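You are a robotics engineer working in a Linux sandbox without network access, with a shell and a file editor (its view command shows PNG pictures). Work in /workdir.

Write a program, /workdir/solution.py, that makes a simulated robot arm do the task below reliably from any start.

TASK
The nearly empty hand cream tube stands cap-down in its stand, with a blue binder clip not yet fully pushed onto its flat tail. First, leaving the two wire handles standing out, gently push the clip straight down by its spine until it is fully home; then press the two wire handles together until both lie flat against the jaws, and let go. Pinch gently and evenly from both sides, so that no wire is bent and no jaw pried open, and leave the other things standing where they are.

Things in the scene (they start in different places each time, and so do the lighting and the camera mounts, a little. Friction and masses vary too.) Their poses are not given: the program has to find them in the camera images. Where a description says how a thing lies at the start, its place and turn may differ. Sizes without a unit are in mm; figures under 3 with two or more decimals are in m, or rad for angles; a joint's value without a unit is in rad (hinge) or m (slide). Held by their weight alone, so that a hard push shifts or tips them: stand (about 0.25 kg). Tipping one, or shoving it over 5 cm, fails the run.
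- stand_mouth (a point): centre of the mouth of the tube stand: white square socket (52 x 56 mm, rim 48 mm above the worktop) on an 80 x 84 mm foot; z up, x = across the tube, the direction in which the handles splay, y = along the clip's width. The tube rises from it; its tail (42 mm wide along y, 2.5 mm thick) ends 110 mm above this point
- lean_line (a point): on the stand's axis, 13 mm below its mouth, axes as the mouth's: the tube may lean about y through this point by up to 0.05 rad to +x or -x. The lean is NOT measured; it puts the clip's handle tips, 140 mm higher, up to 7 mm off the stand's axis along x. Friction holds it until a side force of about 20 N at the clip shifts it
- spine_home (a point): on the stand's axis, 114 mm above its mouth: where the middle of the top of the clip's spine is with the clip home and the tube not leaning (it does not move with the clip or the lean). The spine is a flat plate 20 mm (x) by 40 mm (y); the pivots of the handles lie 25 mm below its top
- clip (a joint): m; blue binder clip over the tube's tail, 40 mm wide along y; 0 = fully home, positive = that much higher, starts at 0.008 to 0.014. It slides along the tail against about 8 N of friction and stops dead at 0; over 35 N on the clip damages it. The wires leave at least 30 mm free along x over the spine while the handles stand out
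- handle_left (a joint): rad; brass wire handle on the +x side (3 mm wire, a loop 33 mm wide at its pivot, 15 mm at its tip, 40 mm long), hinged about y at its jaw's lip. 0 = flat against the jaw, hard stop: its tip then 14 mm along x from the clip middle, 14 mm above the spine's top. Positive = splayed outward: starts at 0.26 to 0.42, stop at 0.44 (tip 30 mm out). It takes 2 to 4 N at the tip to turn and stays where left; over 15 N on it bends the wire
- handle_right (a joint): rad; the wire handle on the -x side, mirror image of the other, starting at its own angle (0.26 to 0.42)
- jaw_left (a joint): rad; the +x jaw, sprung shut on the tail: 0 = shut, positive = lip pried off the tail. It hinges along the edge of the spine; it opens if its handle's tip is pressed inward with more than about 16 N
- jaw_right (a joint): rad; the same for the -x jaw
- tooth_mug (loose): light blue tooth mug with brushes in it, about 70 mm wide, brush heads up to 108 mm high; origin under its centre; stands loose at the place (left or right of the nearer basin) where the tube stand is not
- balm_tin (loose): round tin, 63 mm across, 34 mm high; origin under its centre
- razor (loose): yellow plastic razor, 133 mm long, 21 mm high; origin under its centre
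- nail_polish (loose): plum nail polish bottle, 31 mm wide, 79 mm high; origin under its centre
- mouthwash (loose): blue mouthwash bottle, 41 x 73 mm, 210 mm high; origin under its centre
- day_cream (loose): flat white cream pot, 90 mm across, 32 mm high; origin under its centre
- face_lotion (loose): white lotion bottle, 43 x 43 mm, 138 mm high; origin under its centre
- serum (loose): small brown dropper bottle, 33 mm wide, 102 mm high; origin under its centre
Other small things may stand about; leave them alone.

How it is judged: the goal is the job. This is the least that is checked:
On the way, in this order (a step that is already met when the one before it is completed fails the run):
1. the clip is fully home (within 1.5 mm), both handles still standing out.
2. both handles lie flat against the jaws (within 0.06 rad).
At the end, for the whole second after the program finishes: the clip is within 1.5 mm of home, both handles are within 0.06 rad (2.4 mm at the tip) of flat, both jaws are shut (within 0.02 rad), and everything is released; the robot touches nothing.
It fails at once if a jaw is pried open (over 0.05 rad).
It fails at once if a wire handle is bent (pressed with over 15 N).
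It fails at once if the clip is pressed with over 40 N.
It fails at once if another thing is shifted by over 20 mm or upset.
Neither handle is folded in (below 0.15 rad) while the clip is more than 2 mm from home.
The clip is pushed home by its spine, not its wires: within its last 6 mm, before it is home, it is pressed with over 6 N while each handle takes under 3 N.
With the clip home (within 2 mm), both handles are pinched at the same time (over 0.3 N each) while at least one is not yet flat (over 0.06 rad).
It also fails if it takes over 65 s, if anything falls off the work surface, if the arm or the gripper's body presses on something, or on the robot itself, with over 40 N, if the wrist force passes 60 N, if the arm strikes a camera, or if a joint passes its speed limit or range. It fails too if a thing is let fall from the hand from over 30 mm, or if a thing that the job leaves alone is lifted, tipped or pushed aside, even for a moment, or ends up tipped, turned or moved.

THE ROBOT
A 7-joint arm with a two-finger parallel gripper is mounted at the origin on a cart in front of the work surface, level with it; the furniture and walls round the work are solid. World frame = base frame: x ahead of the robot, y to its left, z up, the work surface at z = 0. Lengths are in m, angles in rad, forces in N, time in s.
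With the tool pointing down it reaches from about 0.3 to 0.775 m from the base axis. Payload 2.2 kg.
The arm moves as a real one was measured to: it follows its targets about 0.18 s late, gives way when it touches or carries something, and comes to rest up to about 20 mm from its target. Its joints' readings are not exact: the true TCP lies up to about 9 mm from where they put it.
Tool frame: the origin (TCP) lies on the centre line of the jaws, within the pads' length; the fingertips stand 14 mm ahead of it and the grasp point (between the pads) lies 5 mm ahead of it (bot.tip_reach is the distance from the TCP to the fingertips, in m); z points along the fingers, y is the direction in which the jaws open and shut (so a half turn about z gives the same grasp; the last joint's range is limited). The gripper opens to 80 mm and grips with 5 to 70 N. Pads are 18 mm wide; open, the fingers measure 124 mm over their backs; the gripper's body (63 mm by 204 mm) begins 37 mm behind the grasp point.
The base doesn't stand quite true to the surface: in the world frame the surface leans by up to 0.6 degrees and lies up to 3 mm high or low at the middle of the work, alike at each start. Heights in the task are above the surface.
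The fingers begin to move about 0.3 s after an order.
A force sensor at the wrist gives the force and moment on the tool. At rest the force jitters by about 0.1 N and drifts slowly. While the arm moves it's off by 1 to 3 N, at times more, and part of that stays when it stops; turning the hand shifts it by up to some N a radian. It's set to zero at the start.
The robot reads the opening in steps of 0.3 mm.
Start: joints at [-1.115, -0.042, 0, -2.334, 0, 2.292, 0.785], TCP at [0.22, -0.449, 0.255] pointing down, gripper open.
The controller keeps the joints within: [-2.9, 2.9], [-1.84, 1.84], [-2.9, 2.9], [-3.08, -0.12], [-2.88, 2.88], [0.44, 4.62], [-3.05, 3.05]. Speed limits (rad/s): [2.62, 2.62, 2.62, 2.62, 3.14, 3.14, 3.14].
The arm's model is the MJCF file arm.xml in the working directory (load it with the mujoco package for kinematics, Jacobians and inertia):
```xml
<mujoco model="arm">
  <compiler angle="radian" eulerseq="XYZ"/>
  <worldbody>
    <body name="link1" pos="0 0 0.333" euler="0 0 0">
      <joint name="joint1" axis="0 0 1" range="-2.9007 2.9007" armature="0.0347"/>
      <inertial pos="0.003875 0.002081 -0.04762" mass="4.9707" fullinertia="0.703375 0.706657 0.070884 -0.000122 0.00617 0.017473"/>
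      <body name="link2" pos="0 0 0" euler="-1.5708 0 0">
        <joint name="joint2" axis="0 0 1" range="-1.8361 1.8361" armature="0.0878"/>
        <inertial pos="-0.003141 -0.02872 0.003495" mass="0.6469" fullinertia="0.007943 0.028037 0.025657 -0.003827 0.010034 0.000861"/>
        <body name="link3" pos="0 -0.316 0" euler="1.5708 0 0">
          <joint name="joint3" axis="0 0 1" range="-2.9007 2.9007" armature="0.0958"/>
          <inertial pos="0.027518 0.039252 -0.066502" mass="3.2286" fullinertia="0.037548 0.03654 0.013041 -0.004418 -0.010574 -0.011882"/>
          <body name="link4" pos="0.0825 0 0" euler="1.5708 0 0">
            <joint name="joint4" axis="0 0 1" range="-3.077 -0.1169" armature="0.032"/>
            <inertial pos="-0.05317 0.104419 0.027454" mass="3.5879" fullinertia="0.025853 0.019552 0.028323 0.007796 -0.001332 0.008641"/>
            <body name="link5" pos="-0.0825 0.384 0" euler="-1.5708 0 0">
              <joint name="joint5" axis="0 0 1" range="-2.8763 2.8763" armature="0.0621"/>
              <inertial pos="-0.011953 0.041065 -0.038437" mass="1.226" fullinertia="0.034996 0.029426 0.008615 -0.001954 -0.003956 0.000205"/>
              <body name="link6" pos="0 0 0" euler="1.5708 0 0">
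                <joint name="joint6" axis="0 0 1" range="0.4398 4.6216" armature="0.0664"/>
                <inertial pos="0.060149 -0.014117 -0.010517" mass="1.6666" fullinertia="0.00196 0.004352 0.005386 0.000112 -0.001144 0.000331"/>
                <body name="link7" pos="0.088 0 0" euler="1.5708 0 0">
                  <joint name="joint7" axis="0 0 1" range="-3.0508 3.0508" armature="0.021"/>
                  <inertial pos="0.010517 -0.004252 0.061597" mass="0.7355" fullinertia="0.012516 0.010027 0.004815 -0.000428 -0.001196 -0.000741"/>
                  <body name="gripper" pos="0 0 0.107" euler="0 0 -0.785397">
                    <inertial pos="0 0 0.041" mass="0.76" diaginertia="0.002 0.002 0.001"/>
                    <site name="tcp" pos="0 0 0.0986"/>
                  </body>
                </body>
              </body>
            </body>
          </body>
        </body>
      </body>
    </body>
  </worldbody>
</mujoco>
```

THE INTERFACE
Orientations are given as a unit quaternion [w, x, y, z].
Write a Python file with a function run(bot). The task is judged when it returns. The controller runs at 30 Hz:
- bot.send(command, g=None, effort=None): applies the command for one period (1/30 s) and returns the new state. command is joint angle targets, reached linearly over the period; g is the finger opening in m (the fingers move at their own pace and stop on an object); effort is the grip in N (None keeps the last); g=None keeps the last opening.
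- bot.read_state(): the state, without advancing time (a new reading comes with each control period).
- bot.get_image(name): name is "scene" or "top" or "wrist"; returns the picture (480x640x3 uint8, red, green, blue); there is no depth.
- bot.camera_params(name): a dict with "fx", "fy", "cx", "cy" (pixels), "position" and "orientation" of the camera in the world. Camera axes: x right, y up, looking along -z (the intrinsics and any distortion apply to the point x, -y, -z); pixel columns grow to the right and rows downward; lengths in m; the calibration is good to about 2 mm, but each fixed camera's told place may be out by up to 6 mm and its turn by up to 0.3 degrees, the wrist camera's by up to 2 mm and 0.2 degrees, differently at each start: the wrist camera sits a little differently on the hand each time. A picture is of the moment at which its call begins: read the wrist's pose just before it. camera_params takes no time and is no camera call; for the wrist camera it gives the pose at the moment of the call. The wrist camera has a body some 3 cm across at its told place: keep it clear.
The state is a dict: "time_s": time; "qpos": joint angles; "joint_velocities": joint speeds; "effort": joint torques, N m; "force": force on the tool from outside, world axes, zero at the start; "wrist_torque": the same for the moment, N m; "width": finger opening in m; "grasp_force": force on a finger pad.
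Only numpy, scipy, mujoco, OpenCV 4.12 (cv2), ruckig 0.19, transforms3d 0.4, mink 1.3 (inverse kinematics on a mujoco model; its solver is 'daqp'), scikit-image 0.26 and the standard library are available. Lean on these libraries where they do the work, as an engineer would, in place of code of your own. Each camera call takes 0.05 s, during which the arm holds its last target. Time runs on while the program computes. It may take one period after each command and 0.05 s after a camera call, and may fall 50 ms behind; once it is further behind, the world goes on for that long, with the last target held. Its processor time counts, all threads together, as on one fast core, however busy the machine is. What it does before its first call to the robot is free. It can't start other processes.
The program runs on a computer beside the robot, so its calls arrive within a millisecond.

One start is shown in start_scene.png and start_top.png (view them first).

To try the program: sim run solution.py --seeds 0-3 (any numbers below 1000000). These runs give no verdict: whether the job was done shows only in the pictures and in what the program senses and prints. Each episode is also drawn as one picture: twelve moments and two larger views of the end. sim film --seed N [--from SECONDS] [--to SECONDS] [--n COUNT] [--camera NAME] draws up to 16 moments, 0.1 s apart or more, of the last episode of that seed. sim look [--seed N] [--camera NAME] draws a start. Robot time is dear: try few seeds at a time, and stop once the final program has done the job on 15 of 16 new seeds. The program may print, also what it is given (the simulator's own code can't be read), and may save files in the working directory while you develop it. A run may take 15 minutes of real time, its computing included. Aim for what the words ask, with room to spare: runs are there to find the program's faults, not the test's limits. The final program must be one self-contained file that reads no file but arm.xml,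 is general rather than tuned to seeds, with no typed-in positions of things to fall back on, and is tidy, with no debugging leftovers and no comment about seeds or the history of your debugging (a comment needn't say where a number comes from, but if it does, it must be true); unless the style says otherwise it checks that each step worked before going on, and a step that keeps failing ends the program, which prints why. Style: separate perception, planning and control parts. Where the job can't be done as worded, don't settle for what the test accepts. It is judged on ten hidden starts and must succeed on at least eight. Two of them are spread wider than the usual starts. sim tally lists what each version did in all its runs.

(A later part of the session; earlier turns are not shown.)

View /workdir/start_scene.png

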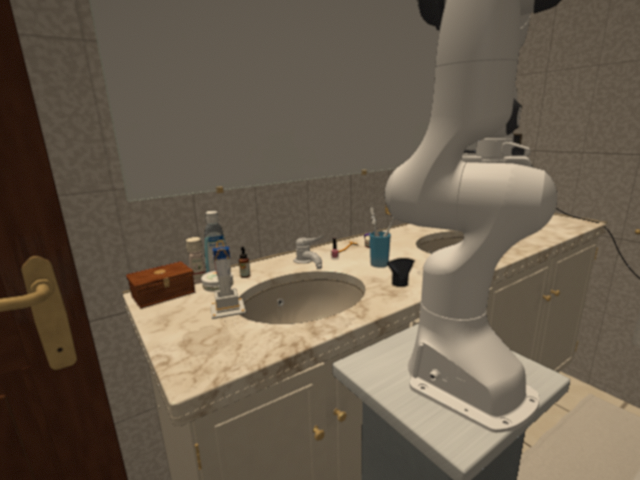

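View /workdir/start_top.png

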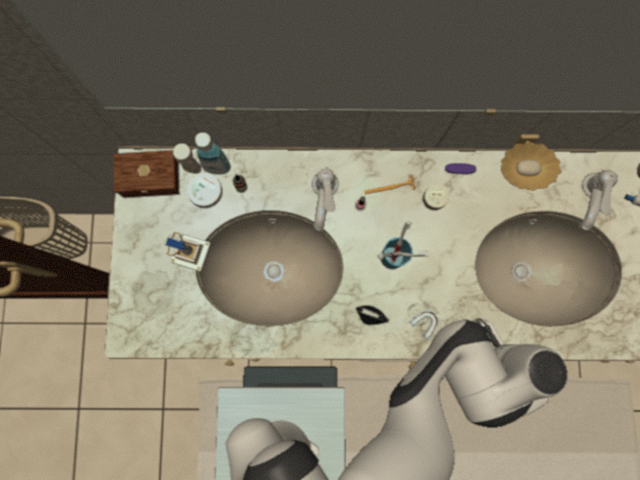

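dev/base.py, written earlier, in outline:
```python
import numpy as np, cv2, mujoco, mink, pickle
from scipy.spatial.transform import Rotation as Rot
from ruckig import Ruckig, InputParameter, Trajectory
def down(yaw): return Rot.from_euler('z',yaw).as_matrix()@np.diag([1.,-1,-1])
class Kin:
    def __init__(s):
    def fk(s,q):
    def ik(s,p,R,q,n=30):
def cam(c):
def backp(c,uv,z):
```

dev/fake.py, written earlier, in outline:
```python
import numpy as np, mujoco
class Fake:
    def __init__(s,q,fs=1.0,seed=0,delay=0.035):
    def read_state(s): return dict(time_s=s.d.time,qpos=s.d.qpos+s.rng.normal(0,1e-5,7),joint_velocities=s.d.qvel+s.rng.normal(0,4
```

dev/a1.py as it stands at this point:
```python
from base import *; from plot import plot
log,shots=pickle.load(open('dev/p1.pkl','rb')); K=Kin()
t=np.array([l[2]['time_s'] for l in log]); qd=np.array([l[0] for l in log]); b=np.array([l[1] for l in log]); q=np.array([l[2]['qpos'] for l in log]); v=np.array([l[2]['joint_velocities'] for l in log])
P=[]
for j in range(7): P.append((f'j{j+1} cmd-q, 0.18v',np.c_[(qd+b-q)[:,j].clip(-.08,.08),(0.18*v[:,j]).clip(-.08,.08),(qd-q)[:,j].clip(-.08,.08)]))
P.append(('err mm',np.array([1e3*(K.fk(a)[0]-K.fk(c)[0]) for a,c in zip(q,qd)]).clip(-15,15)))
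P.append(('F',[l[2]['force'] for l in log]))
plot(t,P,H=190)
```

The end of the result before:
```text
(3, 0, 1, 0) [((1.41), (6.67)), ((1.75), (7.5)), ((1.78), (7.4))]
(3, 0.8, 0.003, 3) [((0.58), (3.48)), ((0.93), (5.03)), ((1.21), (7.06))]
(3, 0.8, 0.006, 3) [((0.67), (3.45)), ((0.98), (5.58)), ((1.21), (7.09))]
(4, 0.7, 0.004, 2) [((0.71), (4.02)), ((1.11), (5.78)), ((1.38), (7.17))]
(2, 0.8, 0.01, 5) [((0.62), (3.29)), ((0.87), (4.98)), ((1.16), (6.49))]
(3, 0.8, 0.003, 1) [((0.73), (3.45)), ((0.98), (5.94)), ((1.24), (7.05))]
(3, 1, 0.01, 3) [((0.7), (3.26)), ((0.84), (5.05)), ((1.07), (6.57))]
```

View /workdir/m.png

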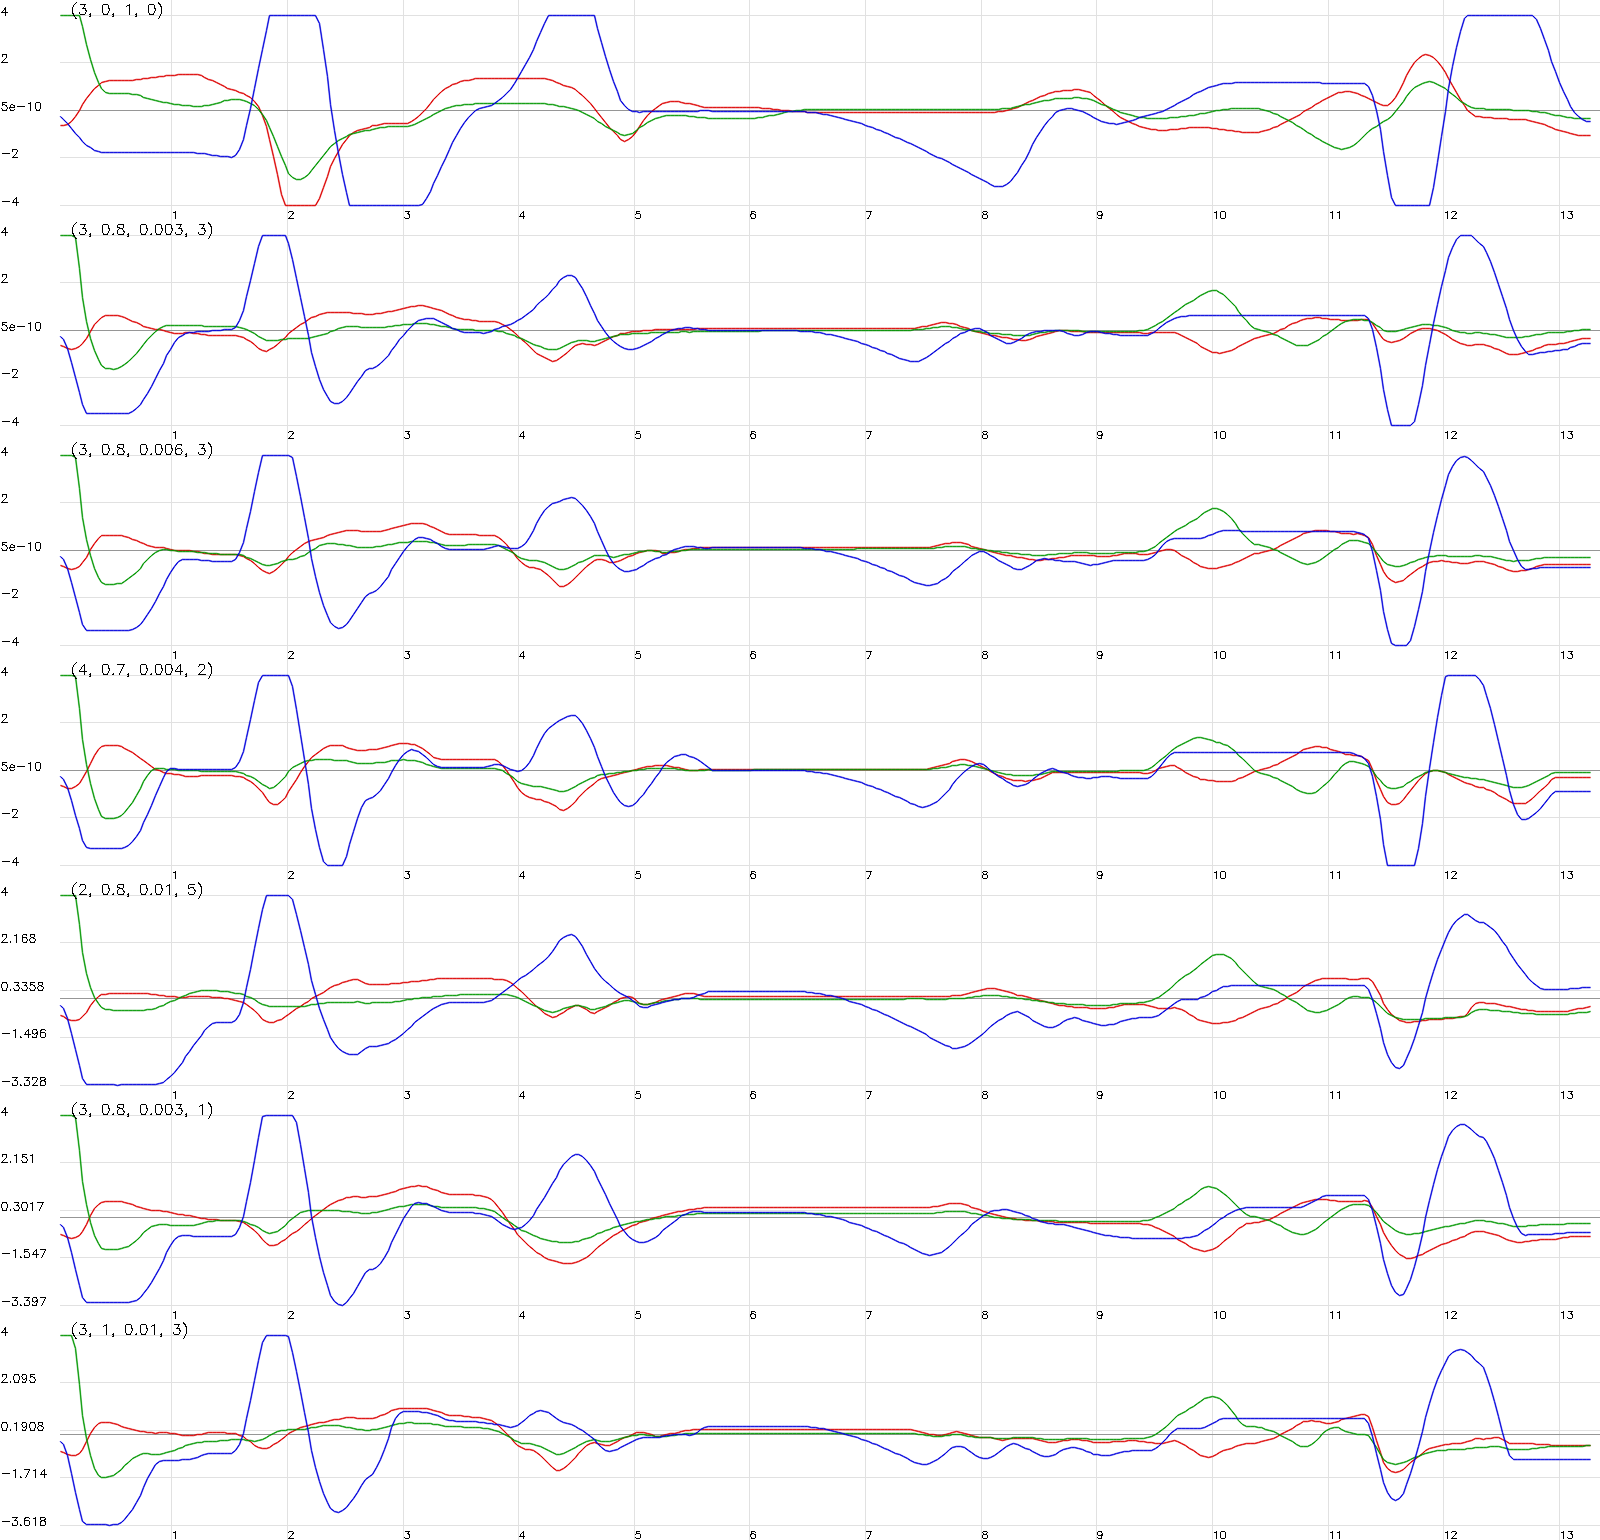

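```bash
cd /workdir; cat > dev/g1.py <<'E'
from base import *
sc={'fx': 367.0018987642132, 'fy': 367.0018987642132, 'cx': 320.8872340340131, 'cy': 241.98818850820365, 'position': [-0.34683583,  0.50532392,  0.43595781], 'orientation': [-0.36046063, -0.27936877,  0.52212992,  0.7206952 ]}
tp={'fx': 552.6363829916011, 'fy': 552.6363829916011, 'cx': 312.2057435111999, 'cy': 244.4904235426196, 'position': [ 0.27935865, -0.05429827,  1.41332825], 'orientation': [ 0.70496215,  0.06572287, -0.06456179, -0.70323584]}
for z in (-.4,-.1,0,.2): print(z,backp(tp,[[108,273],[0,235],[108,297],[0,297]],z).round(3).tolist())
print('scene edge',backp(sc,[[15,0]],.6),backp(sc,[[125,479]],-.1),backp(sc,[[125,479]],-.3))
print('counter',backp(tp,[[108,357],[118,150],[400,150]],0), 'mouthwash',backp(tp,[[203,140]],.21))
for s in [1,2,3,4,5,6]+list(range(10,40)):
    xy,a=find(cv2.imread(f'dev/top/{s}.png')[...,::-1],tp); print(s,xy.round(3),round(np.degrees(a)),round(np.degrees(np.arctan2(xy[1],xy[0]))))
a=cv2.imread('dev/p0_top.png')[120:400,0:280]; b=cv2.imread('dev/p0_scene.png')[150:430,0:280]
cv2.imwrite('m.png',cv2.resize((255*(np.hstack([a,b])/255)**.6).astype(np.uint8),None,fx=3,fy=3,interpolation=cv2.INTER_CUBIC))
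E
python dev/g1.py
```

View /workdir/m.png

```text
-0.4 [[0.52, 0.624, -0.4], [0.648, 0.996, -0.4], [0.441, 0.619, -0.4], [0.44, 0.973, -0.4]]
-0.1 [[0.48, 0.512, -0.1], [0.587, 0.822, -0.1], [0.414, 0.507, -0.1], [0.413, 0.803, -0.1]]
0 [[0.467, 0.475, 0.0], [0.566, 0.764, 0.0], [0.405, 0.47, 0.0], [0.405, 0.747, 0.0]]
0.2 [[0.441, 0.4, 0.2], [0.526, 0.648, 0.2], [0.387, 0.396, 0.2], [0.387, 0.633, 0.2]]
scene edge [[0.31262999 0.50369353 0.6       ]] [[ 0.21467705  0.5099089  -0.1       ]] [[ 0.42421328  0.51161985 -0.3       ]]
counter [[ 0.25494027  0.45970813  0.        ]
 [ 0.80036826  0.47121288  0.        ]
 [ 0.80193087 -0.28683519  0.        ]] mouthwash [[0.74748723 0.19942491 0.21      ]]
1 [ 0.432 -0.313] 49 -36
2 [0.484 0.271] -26 29
3 [ 0.569 -0.361] 4 -32
4 [0.507 0.306] -27 31
5 [ 0.385 -0.259] -25 -34
6 [0.579 0.293] -31 27
10 [0.49  0.394] -11 39
11 [0.39  0.306] -27 38
12 [ 0.371 -0.358] -38 -44
13 [ 0.409 -0.268] -8 -33
14 [ 0.575 -0.289] 27 -27
15 [ 0.469 -0.378] 12 -39
16 [ 0.458 -0.331] -15 -36
17 [0.529 0.267] -8 27
18 [ 0.537 -0.235] -48 -24
19 [ 0.443 -0.285] -21 -33
20 [ 0.418 -0.373] -2 -42
21 [0.553 0.295] -55 28
22 [ 0.387 -0.366] -2 -43
23 [0.561 0.296] -27 28
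24 [ 0.488 -0.26 ] 0 -28
25 [0.486 0.261] -10 28
26 [0.492 0.273] 13 29
27 [ 0.419 -0.297] -9 -35
28 [0.396 0.395] -19 45
29 [0.392 0.351] 13 42
30 [0.423 0.357] 33 40
31 [ 0.572 -0.386] 12 -34
32 [ 0.398 -0.342] -35 -41
33 [ 0.574 -0.373] 7 -33
34 [0.51  0.364] 1 36
35 [ 0.372 -0.359] 16 -44
36 [0.475 0.344] -11 36
37 [ 0.333 -0.347] -20 -46
38 [0.521 0.268] 0 27
39 [ 0.45  -0.313] -3 -35
```

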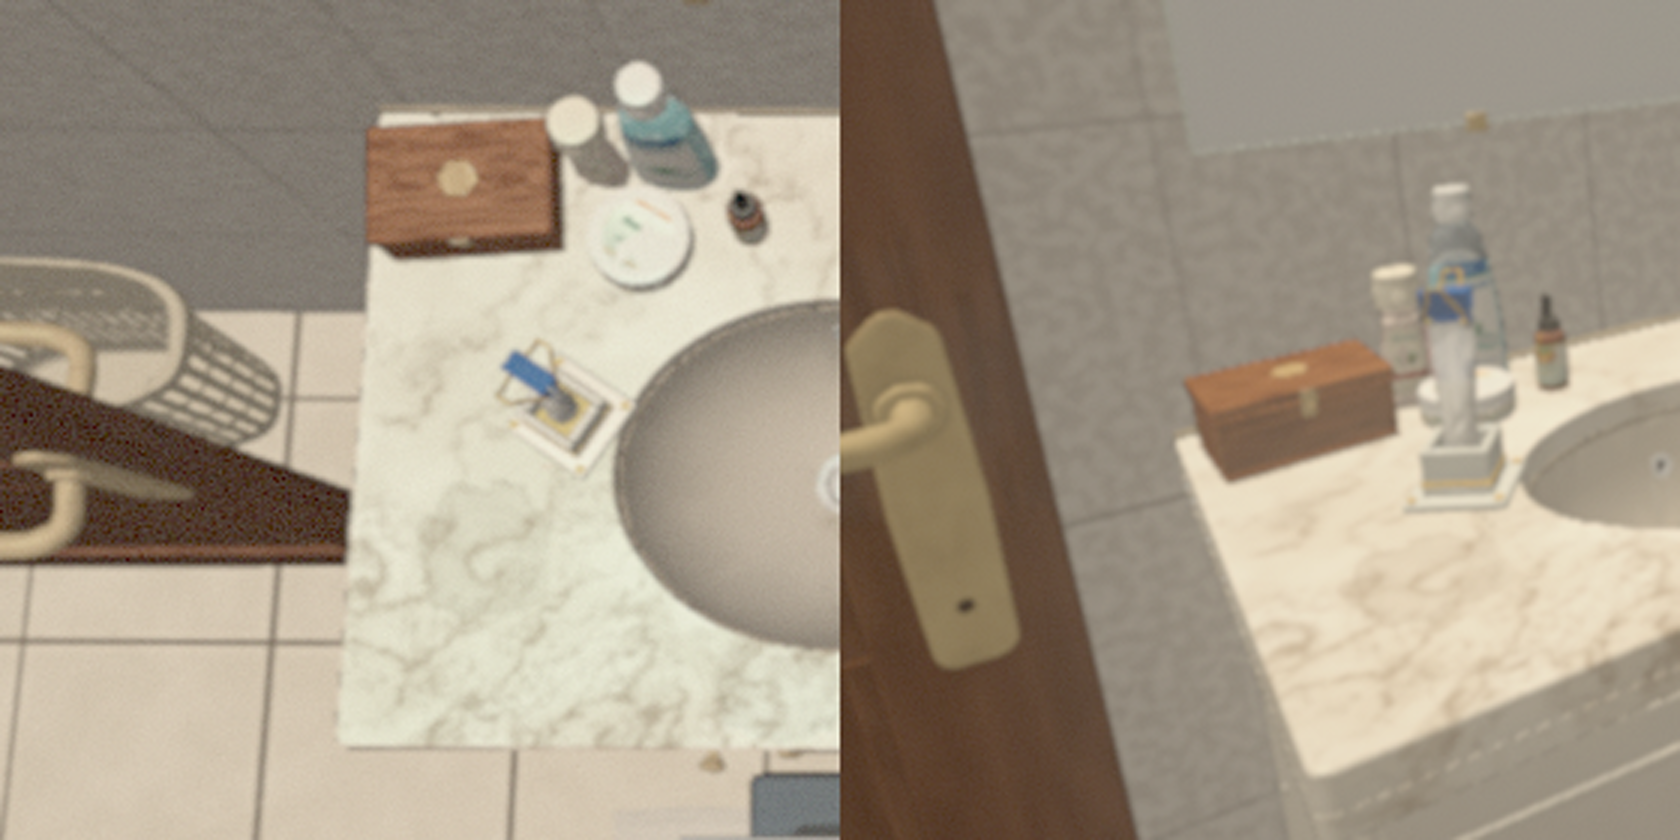

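```bash
cd /workdir; cat > solution.py <<'E'
"""Push a binder clip home on a tube's tail, then fold its two wire handles flat.

The hand keeps one orientation throughout: pointing down, jaws across the clip. One
fingertip pushes the spine home between the handles; then both fingers pinch the handles
while the wrist camera keeps the hand where the light stand is not rocked.

Parts: geometry, perception, planning, control, and the task that strings them together.
"""
from dataclasses import dataclass, replace

import cv2
import mink
import mujoco
import numpy as np
from ruckig import InputParameter, Ruckig, Trajectory
from scipy.ndimage import map_coordinates
from scipy.optimize import least_squares
from scipy.spatial.transform import Rotation
from skimage.measure import find_contours

DT = 1 / 30
UP = np.array([0.0, 0.0, 1.0])


class StepFailed(Exception):
    """A step could not be done or confirmed."""


# ---------------------------------------------------------------------------- geometry
# Clip frame: origin at the middle of the spine's top, x across the clip, y along it, z up.

SPINE_START_HEIGHT = 0.048 + 0.114 + 0.011   # stand's rim + spine at home + mean start lift
HANDLE_LENGTH = 0.040
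HANDLE_PIVOT = np.array([0.0051, 0.0, -0.025])
HANDLE_FLAT_SLOPE = 0.224                    # from the vertical, with the handle flat
WIRE_RADIUS = 0.0015
# Corners of the blue body as it appears in the pictures: the spine's top and the jaws' lips.
BODY_CORNERS = 1e-3 * np.array([[sx * x, sy * y, z]
                                for x, y, z in [(9.2, 19.8, 0.0), (5.1, 19.6, -26.8)]
                                for sx in (-1, 1) for sy in (-1, 1)])
# The outer part of a handle's wire: (distance from the pivot, y).
WIRE_LOOP = 1e-3 * np.array([[20, -10.5], [29, -7], [37, -7.5], [40, -4.5],
                             [40, 4.5], [37, 7.5], [29, 7], [20, 10.5]])


def handle_tip(angle):
    """Distance of a handle's tip from the clip's middle, and its height over the spine."""
    slope = HANDLE_FLAT_SLOPE + angle
    return (HANDLE_PIVOT[0] + HANDLE_LENGTH * np.sin(slope),
            HANDLE_PIVOT[2] + HANDLE_LENGTH * np.cos(slope))


def pinch_width(angle):
    """Finger opening that just touches two handles standing at this angle."""
    return 2 * (handle_tip(angle)[0] + WIRE_RADIUS)


def pinch_angle(width):
    """Inverse of pinch_width."""
    reach = width / 2 - WIRE_RADIUS - HANDLE_PIVOT[0]
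    return np.arcsin(np.clip(reach / HANDLE_LENGTH, 0, 1)) - HANDLE_FLAT_SLOPE


@dataclass
class Clip:
    position: np.ndarray
    yaw: float
    lean: float = 0.0

    @property
    def across(self):
        return np.array([np.cos(self.yaw), np.sin(self.yaw), 0.0])

    def to_world(self, points):
        return self.position + Rotation.from_euler("ZY", [self.yaw, self.lean]).apply(points)


# -------------------------------------------------------------------------- perception

OUTLINE_DIRECTIONS = np.array([[np.cos(a), np.sin(a)] for a in np.arange(72) * np.pi / 36])
CLIP_HUE = (212, 240)    # degrees; the mug and the mouthwash are greener


class View:
    """A white-balanced picture together with the camera that took it."""

    def __init__(self, bot, name):
        params = bot.camera_params(name)
        image = bot.get_image(name).astype(np.float32)
        self.origin = np.asarray(params["position"])
        self.axes = (Rotation.from_quat(params["orientation"], scalar_first=True).as_matrix()
                     @ np.diag([1.0, -1.0, -1.0]))
        self.focal = np.array([params["fx"], params["fy"]])
        self.centre = np.array([params["cx"], params["cy"]])
        sample = image[::8, ::8].reshape(-1, 3)
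        brightness = sample.sum(axis=1)
        white = np.median(sample[brightness >= np.percentile(brightness, 80)], axis=0)
        self.rgb = cv2.GaussianBlur(image, (0, 0), 0.7) / np.maximum(white, 1)
        red, blue = self.rgb[..., 0], self.rgb[..., 2]
        self.blueness = (blue - red) / (blue + red + 0.1)

    def project(self, points):
        local = (points - self.origin) @ self.axes
        return local[..., :2] / local[..., 2:] * self.focal + self.centre

    def point_at_height(self, pixel, height):
        ray = self.axes @ np.append((pixel - self.centre) / self.focal, 1.0)
        return self.origin + ray * (height - self.origin[2]) / ray[2]

    def contains(self, pixels):
        return np.all((pixels > 2) & (pixels < np.array(self.blueness.shape[::-1]) - 3), axis=-1)

    def blue_outlines(self, min_area):
        """Sub-pixel outlines (column, row) of the patches of the clip's colour."""
        hue = cv2.cvtColor(self.rgb, cv2.COLOR_RGB2HSV)[..., 0]
        mask = (self.blueness > 0.1) & (hue > CLIP_HUE[0]) & (hue < CLIP_HUE[1])
        count, labels, stats, _ = cv2.connectedComponentsWithStats(mask.astype(np.uint8))
        for label in range(1, count):
            left, top, width, height, area = stats[label]
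            if area < min_area:
                continue
            left, top = max(left - 3, 0), max(top - 3, 0)
            window = np.s_[top:top + height + 6, left:left + width + 6]
            patch = labels[window] == label
            level = 0.35 * np.median(self.blueness[window][patch])
            near = cv2.dilate(patch.astype(np.uint8), np.ones((3, 3)))
            contours = find_contours(np.pad(self.blueness[window] * near, 1), level)
            yield max(contours, key=len)[:, ::-1] + [left - 1, top - 1]


def fit_clip(view, outline, guess, spread):
    """Fit the clip's pose to an outline, comparing their extents in all directions.

    spread is the uncertainty of the guess in x, y, z, yaw and lean.
    Returns the pose and the typical misfit in pixels.
    """
    extents = outline @ OUTLINE_DIRECTIONS.T
    seen = view.contains(outline[extents.argmax(axis=0)])
    directions, extents = OUTLINE_DIRECTIONS[seen], extents.max(axis=0)[seen]
    if len(directions) < 20:
        return guess, np.inf
    start = np.array([*guess.position, guess.yaw, guess.lean])

    def pose(step):
        values = start + step * spread
        return Clip(values[:3], values[3], values[4])

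    def misfit(step):
        corners = view.project(pose(step).to_world(BODY_CORNERS))
        return (corners @ directions.T).max(axis=0) - extents

    step = least_squares(lambda s: np.append(misfit(s), s), np.zeros(5), loss="soft_l1",
                         x_scale="jac", ftol=1e-4, max_nfev=40).x
    return pose(step), np.abs(misfit(step)).mean()


def find_clip_candidates(view):
    """Rough poses of the clip-like things within reach in the top view, likeliest first."""
    spread = np.array([0.01, 0.01, 0.001, 0.5, 0.01])
    found = []
    for outline in view.blue_outlines(min_area=30):
        position = view.point_at_height(outline.mean(axis=0), SPINE_START_HEIGHT)
        if position[0] < 0.2 or not 0.3 < np.hypot(*position[:2]) < 0.8:
            continue
        fits = [fit_clip(view, outline, Clip(position, yaw), spread) for yaw in (-1.0, 0.0, 1.0)]
        found.append(min(fits, key=lambda fit: fit[1]))
    return [clip for clip, misfit in sorted(found, key=lambda fit: fit[1]) if misfit < 2.5]


def locate_clip(view, guess, spread, turns=(0.0,)):
    """The clip's pose in a wrist view, or None if nothing near the guess has its shape."""
    expected = view.project(guess.position)
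    outlines = list(view.blue_outlines(min_area=1000))
    if not outlines:
        return None
    outline = min(outlines, key=lambda o: np.linalg.norm(o.mean(axis=0) - expected))
    fits = [fit_clip(view, outline, replace(guess, yaw=guess.yaw + turn), np.array(spread))
            for turn in turns]
    clip, misfit = min(fits, key=lambda fit: fit[1])
    return clip if misfit < 2.0 else None


def measure_handles(view, clip):
    """Angles of the +x and -x handles: where the model wire lies on a thin brass line."""
    steps = np.linspace(0, len(WIRE_LOOP) - 1, 50)
    along, y = (np.interp(steps, np.arange(len(WIRE_LOOP)), column) for column in WIRE_LOOP.T)
    angles = np.arange(-0.08, 0.54, 0.004)
    slope = HANDLE_FLAT_SLOPE + angles[:, None]
    wire = HANDLE_PIVOT + np.stack(np.broadcast_arrays(
        along * np.sin(slope), y, along * np.cos(slope)), axis=-1)

    def brass(pixels):
        value = -map_coordinates(view.blueness, [pixels[..., 1], pixels[..., 0]], order=1)
        return np.maximum(value, 0)

    result = []
    for side in (1, -1):
        points = clip.to_world((wire * [side, 1, 1]).reshape(-1, 3))
        pixels = view.project(points).reshape(len(angles), -1, 2)
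        normal = np.gradient(pixels, axis=1)[..., ::-1] * [1, -1]
        radius = WIRE_RADIUS * view.focal[0] / np.linalg.norm(clip.position - view.origin)
        normal *= radius / np.linalg.norm(normal, axis=-1, keepdims=True)
        inside = np.mean([brass(pixels + k * normal) for k in (-0.8, 0, 0.8)], axis=0)
        beside = np.mean([brass(pixels + k * normal) for k in (-1.6, 1.6)], axis=0)
        contrast = (inside - beside).mean(axis=1)
        if contrast.max() < 0.08:
            return None
        result.append(angles[contrast.argmax()])
    return np.array(result)


# ---------------------------------------------------------------------------- planning

FINGER_THICKNESS = 0.015     # at the tip, along the direction in which the jaws open
OPEN_WIDTH = 0.078
PUSH_WIDTH = 0.050           # keeps the idle finger outside a fully splayed handle
SURVEY_HEIGHT = 0.085        # fingertips over the spine, for the first look
LOOK_HEIGHT = 0.032          # the same for close looks; clear of the handles' tips
PAD_BITE = 0.007             # how far up the pads the handles' tips are taken


class Kinematics:
    """Forward and inverse kinematics that stay a margin inside the joint ranges."""

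    def __init__(self):
        self.model = mujoco.MjModel.from_xml_path("arm.xml")
        self.config = mink.Configuration(self.model)
        self.task = mink.FrameTask("tcp", "site", position_cost=1.0, orientation_cost=0.5)
        self.posture = mink.PostureTask(self.model, cost=[0, 0, 0.003, 0, 0.003, 0, 0])
        self.posture.set_target(np.zeros(7))
        self.wide_limit = mink.ConfigurationLimit(self.model, min_distance_from_limits=0.06)
        self.narrow_limit = mink.ConfigurationLimit(self.model, min_distance_from_limits=0.16)

    def position(self, q):
        self.config.update(q)
        return self.config.data.site("tcp").xpos.copy()

    def track(self, position, rotation, q):
        """The joint angles nearest to q for a pose close by."""
        return self._solve(position, rotation, q, [self.task], self.wide_limit, 3)

    def reach(self, position, rotation, q):
        """Joint angles with room to spare for any pose, or None if it is out of reach."""
        q = self._solve(position, rotation, q, [self.task, self.posture], self.narrow_limit, 60)
        return q if np.linalg.norm(self.task.compute_error(self.config)) < 2e-3 else None

    def _solve(self, position, rotation, q, tasks, limit, iterations):
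        self.config.update(q)
        self.task.set_target(
            mink.SE3.from_rotation_and_translation(mink.SO3.from_matrix(rotation), position))
        for _ in range(iterations):
            step = mink.solve_ik(self.config, tasks, 1.0, "daqp", damping=1e-5, limits=[limit])
            self.config.integrate_inplace(step, 0.3 / max(0.3, np.abs(step).max()))
            if np.abs(step).max() < 1e-5:
                break
        return self.config.q


def hand_rotation(clip, near):
    """Hand pointing down with its jaws across the clip; the way round with x nearest `near`."""
    x_axis = np.cross(UP, clip.across)
    x_axis *= np.copysign(1.0, x_axis @ near)
    return np.column_stack([x_axis, np.cross(-UP, x_axis), -UP])


def plan_hover(kin, clip, position, q_now):
    """Hand rotation and joint angles over the clip.

    The camera juts out along the hand's x axis. If the joints allow, it is put on the side
    facing the middle of the work, away from whatever stands beyond the worktop's end.
    """
    inward = np.array([0.0, -np.sign(position[1]), 0.0])
    azimuth = np.arctan2(position[1], position[0])
    for near in (inward, -inward):
        rotation = hand_rotation(clip, near)
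        last_joint = np.pi / 4 + azimuth - np.arctan2(rotation[1, 0], rotation[0, 0])
        options = []
        for turn in (-2 * np.pi, 0.0, 2 * np.pi):
            if abs(last_joint + turn) < 3.3:
                start = [azimuth, 0.1, 0, -2.2, 0, 2.3, np.clip(last_joint + turn, -2.85, 2.85)]
                options.append(kin.reach(position, rotation, np.array(start)))
        options = [q for q in options if q is not None]
        if options:
            return rotation, min(options, key=lambda q: np.linalg.norm(q - q_now))
    raise StepFailed("the clip is out of reach")


def push_offset(clip):
    """Hand shift, towards the robot, that puts one fingertip over the middle of the spine."""
    side = -np.copysign(1.0, clip.across @ clip.position)
    return side * clip.across * (PUSH_WIDTH + FINGER_THICKNESS) / 2


def time_path(start, goal, speed, acceleration):
    """Points, one per period, of a jerk-limited straight move."""
    count = len(start)
    request, trajectory = InputParameter(count), Trajectory(count)
    span = np.abs(np.asarray(goal) - start) + 1e-9
    share = span / span.max()
    request.current_position, request.target_position = list(start), list(goal)
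    request.max_velocity = list(speed * share)
    request.max_acceleration = list(acceleration * share)
    request.max_jerk = list(4 * acceleration * share)
    Ruckig(count).calculate(request, trajectory)
    times = np.arange(DT, trajectory.duration + DT, DT)
    return [np.array(trajectory.at_time(min(t, trajectory.duration))[0]) for t in times]


# ----------------------------------------------------------------------------- control

class Arm:
    """Position control on top of the arm's soft, sticky joint servos.

    Those servos act as a joint spring plus a Cartesian spring at the flange, against dry
    friction. Each period the torque needed to follow the reference is worked out and
    turned into an offset of the joint targets.
    """

    JOINT_STIFFNESS = np.diag([40.0, 30, 50, 25, 35, 25, 10])
    FLANGE_STIFFNESS = np.diag([400.0, 400, 400, 15, 15, 15])
    JOINT_DAMPING = np.diag([4.0, 6, 5, 5, 3, 2, 1])
    FLANGE_DAMPING = np.diag([37.0, 37, 37, 2, 2, 2])
    FRICTION = np.array([0.7, 1.05, 0.6, 0.95, 0.55, 0.55, 0.45])    # N m
    INTEGRAL_GAIN = 3.0      # 1/s
    BUMP_FORCE = 12.0        # stops a move that should touch nothing

    def __init__(self, bot, kin):
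        self.bot, self.kin = bot, kin
        self.data = mujoco.MjData(kin.model)
        self.state = bot.read_state()
        self.q_ref = np.array(self.state["qpos"])
        self.q_due = self.q_ref      # the reference one period ago, which the joints lag to
        self.velocity = np.zeros(7)
        self.integral = np.zeros(7)
        self.force_zero = np.zeros(3)
        self.rotation = None

    @property
    def position(self):
        return self.kin.position(self.state["qpos"])

    @property
    def target(self):
        return self.kin.position(self.q_ref)

    @property
    def force(self):
        return self.state["force"] - self.force_zero

    @property
    def time(self):
        return self.state["time_s"]

    def step_joints(self, q_ref, load=None, integrate=True, **grip):
        """Follow q_ref for one period, bracing against an outside force `load` at the TCP."""
        model, data, q = self.kin.model, self.data, self.state["qpos"]
        data.qpos[:] = q
        mujoco.mj_forward(model, data)
        flange, tcp, inertial = np.zeros((6, 7)), np.zeros((3, 7)), np.zeros(7)
        mujoco.mj_jacBody(model, data, flange[:3], flange[3:], model.body("gripper").id)
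        mujoco.mj_jacSite(model, data, tcp, None, model.site("tcp").id)
        stiffness = self.JOINT_STIFFNESS + flange.T @ self.FLANGE_STIFFNESS @ flange
        damping = self.JOINT_DAMPING + flange.T @ self.FLANGE_DAMPING @ flange

        velocity = (q_ref - self.q_ref) / DT
        acceleration = np.clip((velocity - self.velocity) / DT, -2.0, 2.0)
        mujoco.mj_mulM(model, data, inertial, acceleration)
        error = self.q_due - q
        if integrate:
            self.integral += self.INTEGRAL_GAIN * DT * stiffness @ error
            self.integral = np.clip(self.integral, -8.0, 8.0)
        heading = np.clip((velocity + 3.0 * error) / 0.006, -1, 1)
        torque = self.integral + damping @ velocity + inertial + self.FRICTION * heading
        if load is not None:
            torque -= tcp.T @ load
        command = np.clip(q_ref + np.linalg.solve(stiffness, torque), *model.jnt_range.T)
        self.q_due, self.q_ref, self.velocity = self.q_ref, q_ref, velocity
        self.state = self.bot.send(command, **grip)

    def step(self, position, **options):
        self.step_joints(self.kin.track(position, self.rotation, self.q_ref), **options)

    def hold(self, seconds, **grip):
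        for _ in range(round(seconds / DT)):
            self.step_joints(self.q_ref, **grip)

    def travel(self, q_goal, rotation, **grip):
        """A move in joint space, high over the worktop."""
        for q in time_path(self.q_ref, q_goal, speed=1.3, acceleration=1.6):
            self.step_joints(q, integrate=False, **grip)
        self.rotation = rotation
        self.settle(0.002)
        self.tare()

    def move(self, goal, speed=0.06, guarded=True, **grip):
        """A straight move of the TCP."""
        for position in time_path(self.target, goal, speed, acceleration=0.15):
            self.step(position, **grip)
            if guarded and np.linalg.norm(self.force) > self.BUMP_FORCE:
                raise StepFailed("the hand bumped into something")

    def settle(self, tolerance=0.0007, timeout=1.5):
        """Wait for the TCP to come to rest at its target."""
        calm, deadline = 0, self.time + timeout
        while calm < 4 and self.time < deadline:
            self.hold(DT)
            close = np.linalg.norm(self.position - self.target) < tolerance
            calm = calm + 1 if close and np.abs(self.state["joint_velocities"]).max() < 0.02 else 0
        if np.linalg.norm(self.position - self.target) > tolerance + 0.004:
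            raise StepFailed("the hand did not reach its target")

    def tare(self):
        readings = []
        for _ in range(6):
            self.hold(DT)
            readings.append(self.state["force"])
        self.force_zero = np.mean(readings, axis=0)

    def set_width(self, width):
        deadline = self.time + 2.5
        while abs(self.state["width"] - width) > 0.0015:
            if self.time > deadline:
                raise StepFailed("the fingers did not reach their opening")
            self.hold(DT, g=width)


PUSH_SPEED = 0.008
TOUCH_FORCE = 3.0
SEAT_FORCE = 18.0        # twice the clip's friction, half of what damages it


def press_down(arm, depth):
    """Descend until a hard stop. Returns the TCP's height at first touch and at the stop."""
    position, integral = arm.target, arm.integral.copy()
    floor, deadline = position[2] - depth, arm.time + depth / PUSH_SPEED + 5.0
    touch, load, heights = None, 0.0, []
    try:
        while arm.time < deadline and position[2] > floor:
            height, force = arm.position[2], arm.force
            heights.append(height)
            if touch is None and force[2] > TOUCH_FORCE:
                touch, integral = height, arm.integral.copy()
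            stalled = len(heights) > 6 and heights[-6] - height < 0.0005
            if force[2] > SEAT_FORCE + (0.0 if stalled else 5.0):
                return touch, height
            if np.hypot(*force[:2]) > 7.0:
                raise StepFailed("the fingertip is being pushed sideways")
            position[2] = max(position[2] - PUSH_SPEED * DT, height - 0.002)
            load += 0.25 * (0.7 * max(force[2], 0.0) - load)
            arm.step(position, load=load * UP)
        raise StepFailed("the push met no hard stop")
    finally:
        arm.integral = integral


PINCH_SPEED = 0.006      # of the opening
PINCH_EFFORT = 8.0       # twice what turns a handle, half of what bends it


def pinch(arm, clip, angles, watch):
    """Close the fingers on the handles until they stall; returns the opening there.

    The tips rise as they fold, so the hand rises with them rather than let the pads drag.
    Well under 1 N sideways rocks the stand, so the hand also steers to keep the clip, as
    reported by watch(), where it stood before it was touched.
    """
    start, home = arm.target, watch()
    if home is None:
        raise StepFailed("the clip is not seen between the fingers")
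    mean_angle, width = angles.mean(), arm.state["width"]
    shift, lift, drift, widths = 0.0, 0.0, 0.0, []
    deadline = arm.time + width / PINCH_SPEED
    while arm.time < deadline:
        seen = watch()
        if seen is not None:
            drift = (seen.position - home.position) @ clip.across
        for _ in range(3):
            width = max(width - 1.5 * PINCH_SPEED * DT, pinch_width(0.0) - 0.006)
            angle = np.clip(pinch_angle(arm.state["width"]), 0.0, mean_angle)
            rise = handle_tip(angle)[1] - handle_tip(mean_angle)[1]
            shift = np.clip(shift - 3.0 * drift * DT, -0.01, 0.01)
            if arm.state["grasp_force"] > 0.5:
                lift = np.clip(lift + 0.0006 * (arm.force[2] - 2.0) * DT, -0.003, 0.003)
            arm.step(start + shift * clip.across + (rise + lift) * UP, g=width, effort=PINCH_EFFORT)
        if np.linalg.norm(arm.force) > Arm.BUMP_FORCE:
            raise StepFailed("the pinch is loading the clip")
        widths.append(arm.state["width"])
        if width < widths[-1] - 0.004 and len(widths) > 5 and widths[-5] - widths[-1] < 0.0002:
            break
    return widths[-1]


# -------------------------------------------------------------------------------- task

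ATTEMPTS = 2
STANDING_OUT = 0.18      # handle angles, as seen by the wrist camera
FLAT = 0.04


class ClipJob:
    def __init__(self, bot):
        self.bot = bot
        self.kin = Kinematics()
        self.arm = Arm(bot, self.kin)
        self.clip = None
        self.angles = None

    def over_spine(self, height):
        """The TCP position that puts the fingertips this far above the middle of the spine."""
        return self.clip.position + (height + self.bot.tip_reach) * UP

    def hover(self):
        rotation, q = plan_hover(self.kin, self.clip, self.over_spine(SURVEY_HEIGHT), self.arm.q_ref)
        self.arm.travel(q, rotation, g=OPEN_WIDTH)

    def find(self):
        """Pick the clip out in the top view and confirm it from above with the wrist camera."""
        for _ in range(ATTEMPTS):
            for self.clip in find_clip_candidates(View(self.bot, "top"))[:2]:
                self.hover()
                seen = locate_clip(View(self.bot, "wrist"), self.clip,
                                   (0.02, 0.02, 0.01, 0.3, 0.03), turns=(0.0, -1.0, 1.0))
                if seen is not None and abs(seen.position[2] - SPINE_START_HEIGHT) < 0.025:
                    self.clip = seen
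                    self.hover()
                    return
        self.clip = None
        raise StepFailed("the clip was not found")

    def look(self):
        """Measure the clip and its handles from close above."""
        self.arm.move(self.over_spine(LOOK_HEIGHT), g=OPEN_WIDTH)
        self.arm.set_width(OPEN_WIDTH)
        for _ in range(3):
            self.arm.settle()
            view = View(self.bot, "wrist")
            clip = locate_clip(view, self.clip, (0.01, 0.01, 0.01, 0.1, 0.05))
            angles = None if clip is None else measure_handles(view, clip)
            if angles is not None:
                self.clip, self.angles = clip, angles
                self.arm.rotation = hand_rotation(clip, self.arm.rotation[:, 0])
                return
        raise StepFailed("the clip and its handles are not seen clearly")

    def withdraw(self, height):
        """Rise straight up until the fingertips are this far above the spine."""
        goal = np.append(self.arm.target[:2], self.over_spine(height)[2])
        self.arm.move(goal, guarded=False)

    def push_home(self):
        """Push the clip to its stop. Returns the TCP's height with a fingertip on the spine."""
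        arm, start_height = self.arm, self.clip.position[2]
        for _ in range(ATTEMPTS):
            offset = push_offset(self.clip)
            arm.move(self.over_spine(LOOK_HEIGHT - 0.005) + offset, g=PUSH_WIDTH, effort=20.0)
            arm.set_width(PUSH_WIDTH)
            arm.settle(0.0015)
            arm.move(self.over_spine(0.008) + offset, speed=0.03)
            arm.settle(0.001)
            arm.tare()
            touch, stop = press_down(arm, depth=0.035)
            self.clip.position = self.clip.position - (touch - stop) * UP
            self.withdraw(LOOK_HEIGHT)
            self.look()
            drop = start_height - self.clip.position[2]
            print(f"push: fingertip travel {1e3 * (touch - stop):.1f} mm, clip seen "
                  f"{1e3 * drop:.1f} mm lower, handles at {self.angles.round(2)} rad")
            if self.angles.min() < STANDING_OUT:
                raise StepFailed("a handle was folded in during the push")
            if drop > 0.006:
                return stop
        raise StepFailed("the clip did not go down")

    def fold_handles(self, spine_level):
        arm = self.arm

        def watch():
            guess = replace(self.clip, position=self.clip.position.copy())
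            return locate_clip(View(self.bot, "wrist"), guess, (0.005, 0.005, 0.001, 0.01, 0.02))

        for _ in range(ATTEMPTS):
            reach, height = handle_tip(self.angles)
            middle = (reach[0] - reach[1]) / 2 + height.mean() * self.clip.lean
            goal = self.clip.position + middle * self.clip.across
            goal[2] = spine_level + height.min() - PAD_BITE
            arm.move(np.append(goal[:2], arm.target[2]))
            arm.move(goal, speed=0.04)
            arm.set_width(pinch_width(self.angles.mean()) + 0.009)
            arm.settle()
            arm.tare()
            width = pinch(arm, self.clip, self.angles, watch)
            arm.set_width(OPEN_WIDTH)
            self.withdraw(LOOK_HEIGHT)
            self.look()
            print(f"pinch: stalled at {1e3 * width:.1f} mm, handles at {self.angles.round(2)} rad")
            if self.angles.max() < FLAT:
                return
        raise StepFailed("the handles do not lie flat")

    def run(self):
        try:
            self.find()
            self.look()
            self.fold_handles(self.push_home())
            print("done: the clip is home and both handles are flat")
        except StepFailed as reason:
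            print(f"stopped: {reason}")
        if self.clip is not None:
            self.arm.hold(0.8 if self.arm.state["grasp_force"] > 0 else 0.0, g=OPEN_WIDTH)
            self.withdraw(SURVEY_HEIGHT)
            self.arm.hold(0.3)


def run(bot):
    ClipJob(bot).run()
E
cat > dev/t2.py <<'E'
import sys; sys.path.insert(0,'/workdir')
import solution as S, pickle, cv2, numpy as np, time
from fake import Fake
tp={'fx': 552.6363829916011, 'fy': 552.6363829916011, 'cx': 312.2057435111999, 'cy': 244.4904235426196, 'position': [ 0.27935865, -0.05429827,  1.41332825], 'orientation': [ 0.70496215,  0.06572287, -0.06456179, -0.70323584]}
class B:
    def __init__(s,c,im): s.c=c;s.im=im
    def camera_params(s,n): return s.c
    def get_image(s,n): return s.im
K=S.Kinematics(); q0=np.array([-1.115,-.042,0,-2.334,0,2.292,.785])
for s in [1,2,3,4,5,6]+list(range(10,40)):
    t=time.time(); v=S.View(B(tp,cv2.imread(f'dev/top/{s}.png')[...,::-1]),''); c=S.find_clip_candidates(v); t=time.time()-t
    R,q=S.plan_hover(K,c[0],c[0].position+[0,0,.1],q0)
    print(s,[(x.position.round(3)[:2].tolist(),round(np.degrees(x.yaw))) for x in c],round(t,2),q.round(2))
log,shots=pickle.load(open('dev/p1.pkl','rb'))
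for n,c,st,im in shots[1:]:
    t=time.time(); v=S.View(B(c,im),''); k=S.locate_clip(v,S.Clip(np.array([.51,.26,.173]),-.5),(.02,.02,.01,.3,.03)); print(n,k,round(time.time()-t,3),S.measure_handles(v,k))
    if n=='e1':
        a=S.measure_handles(v,k); o=cv2.resize(im[...,::-1],None,fx=4,fy=4)
        for sd,an in zip((1,-1),a):
            sl=an+S.HANDLE_FLAT_SLOPE; P=(S.HANDLE_PIVOT+np.c_[S.WIRE_LOOP[:,0]*np.sin(sl),S.WIRE_LOOP[:,1],S.WIRE_LOOP[:,0]*np.cos(sl)])*[sd,1,1]
            cv2.polylines(o,[(v.project(k.to_world(P))*4+1.5).astype(np.int32)],False,(0,0,255))
        for p in v.project(k.to_world(S.BODY_CORNERS)): cv2.circle(o,tuple((p*4+1.5).astype(int).tolist()),3,(0,255,0))
        cv2.imwrite('m.png',o[900:1800,360:1500])
E
python dev/t2.py
```

View /workdir/m.png

```text
1 [([0.432, -0.314], 49)] 0.13 [-0.63  0.03 -0.   -2.2  -0.    2.23 -2.26]
2 [([0.485, 0.272], -27)] 0.09 [-0.02  0.1   0.55 -2.12 -0.07  2.21 -2.89]
3 [([0.57, -0.362], -2)] 0.05 [-0.57  0.44 -0.   -1.62 -0.    2.06 -1.32]
4 [([0.508, 0.308], -27)] 0.05 [ 0.43  0.2   0.12 -1.98 -0.03  2.17 -2.89]
5 [([0.385, -0.259], -26)] 0.05 [-0.59 -0.17  0.   -2.43 -0.    2.26 -0.92]
6 [([0.581, 0.296], -30)] 0.05 [ 0.34  0.37  0.15 -1.73 -0.06  2.09 -2.89]
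10 [([0.491, 0.397], -12)] 0.06 [ 1.61  0.57 -1.09 -1.79  0.56  2.01  2.89]
11 [([0.391, 0.308], -28)] 0.05 [ 0.67 -0.08 -0.   -2.32 -0.    2.25 -2.78]
12 [([0.371, -0.359], 138)] 0.05 [-0.77 -0.02 -0.   -2.26 -0.    2.24 -0.82]
13 [([0.409, -0.269], -8)] 0.05 [-0.58 -0.1  -0.   -2.35 -0.    2.25 -1.22]
14 [([0.576, -0.29], 27)] 0.06 [-0.47  0.35 -0.   -1.76 -0.    2.1  -1.72]
15 [([0.47, -0.38], 12)] 0.05 [-0.68  0.23 -0.   -1.93 -0.    2.16 -1.67]
16 [([0.458, -0.332], -18)] 0.05 [-0.63  0.12 -0.   -2.08 -0.    2.2  -1.09]
17 [([0.529, 0.269], -7)] 0.04 [ 0.8   0.21 -0.35 -1.97  0.08  2.17  2.89]
18 [([0.537, -0.235], -45)] 0.05 [-0.41  0.17 -0.   -2.01 -0.    2.18 -0.41]
19 [([0.443, -0.285], -23)] 0.04 [-0.57  0.01 -0.   -2.22 -0.    2.23 -0.96]
20 [([0.419, -0.375], -4)] 0.05 [-0.73  0.11 -0.   -2.1  -0.    2.2  -1.44]
21 [([0.555, 0.297], -56)] 0.05 [ 0.49  0.3  -0.   -1.83 -0.    2.13 -2.46]
22 [([0.387, -0.367], -2)] 0.06 [-0.76  0.03 -0.   -2.2  -0.    2.23 -1.51]
23 [([0.562, 0.298], -27)] 0.05 [ 0.19  0.33  0.33 -1.8  -0.12  2.11 -2.89]
24 [([0.489, -0.26], -3)] 0.05 [-0.49  0.08 -0.   -2.13 -0.    2.21 -1.23]
25 [([0.486, 0.263], -10)] 0.05 [ 1.59  0.18 -1.12 -2.13  0.2   2.2   2.89]
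26 [([0.492, 0.275], 17)] 0.06 [ 0.51  0.11 -0.   -2.09 -0.    2.2   2.57]
27 [([0.419, -0.297], -11)] 0.06 [-0.62 -0.03 -0.   -2.27 -0.    2.24 -1.2 ]
28 [([0.397, 0.397], -21)] 0.05 [ 0.79  0.1  -0.   -2.1  -0.    2.2  -2.78]
29 [([0.392, 0.353], 15)] 0.06 [ 0.73  0.01 -0.   -2.22 -0.    2.23  2.83]
30 [([0.423, 0.359], -140)] 0.07 [ 0.7   0.09 -0.   -2.12 -0.    2.21  2.37]
31 [([0.573, -0.388], 8)] 0.07 [-0.6   0.49 -0.   -1.53 -0.    2.02 -1.52]
32 [([0.398, -0.342], 142)] 0.07 [-0.71  0.   -0.   -2.23 -0.    2.23 -0.83]
33 [([0.575, -0.374], 3)] 0.06 [-0.58  0.47 -0.   -1.56 -0.    2.04 -1.41]
34 [([0.511, 0.366], 4)] 0.05 [ 0.69  0.3  -0.08 -1.83  0.03  2.13  2.89]
35 [([0.372, -0.361], 17)] 0.05 [-0.77 -0.02 -0.   -2.25 -0.    2.24 -1.85]
36 [([0.475, 0.346], -13)] 0.05 [ 1.73  0.44 -1.2  -1.98  0.48  2.09  2.89]
37 [([0.332, -0.348], -20)] 0.05 [-0.81 -0.12 -0.   -2.38 -0.    2.25 -1.24]
38 [([0.522, 0.271], 5)] 0.05 [ 0.48  0.18 -0.   -2.   -0.    2.18  2.75]
39 [([0.45, -0.313], -6)] 0.05 [-0.61  0.07 -0.   -2.15 -0.    2.21 -1.29]
a0 Clip(position=array([0.51312006, 0.26194975, 0.17519869]), yaw=np.float64(-0.6041800815528161), lean=np.float64(0.03854054086478027)) 0.065 [0.272 0.416]
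a1 Clip(position=array([0.51298846, 0.26225015, 0.17485836]), yaw=np.float64(-0.6037535042398858), lean=np.float64(0.037579386132650675)) 0.033 [0.272 0.424]
b0 Clip(position=array([0.51182976, 0.26141438, 0.17627094]), yaw=np.float64(-0.601818076756331), lean=np.float64(0.03920871317407875)) 0.015 None
b1 Clip(position=array([0.51185133, 0.26134962, 0.17637497]), yaw=np.float64(-0.6011041276377579), lean=np.float64(0.03659093270475026)) 0.016 [0.272 0.352]
c0 Clip(position=array([0.5116217 , 0.26010588, 0.17726384]), yaw=np.float64(-0.6031467009792641), lean=np.float64(0.06707316430192056)) 0.016 [0.264 0.404]
c1 Clip(position=array([0.51161601, 0.26008754, 0.17730083]), yaw=np.float64(-0.6025593071743097), lean=np.float64(0.06665332242632124)) 0.017 [0.264 0.404]
d0 Clip(position=array([0.51412418, 0.25993303, 0.17718706]), yaw=np.float64(-0.6101665497443738), lean=np.float64(0.03774516860597515)) 0.017 [0.264 0.396]
d1 Clip(position=array([0.51445818, 0.26005963, 0.17730661]), yaw=np.float64(-0.6086433407072664), lean=np.float64(0.04534963697783002)) 0.018 [0.26  0.396]
e0 Clip(position=array([0.51387406, 0.25974902, 0.17726228]), yaw=np.float64(-0.6094692496132254), lean=np.float64(0.047492949086213904)) 0.018 [0.256 0.396]
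e1 Clip(position=array([0.51394368, 0.25974388, 0.17758762]), yaw=np.float64(-0.6105547216556909), lean=np.float64(0.047052660677766395)) 0.017 [0.256 0.392]
```

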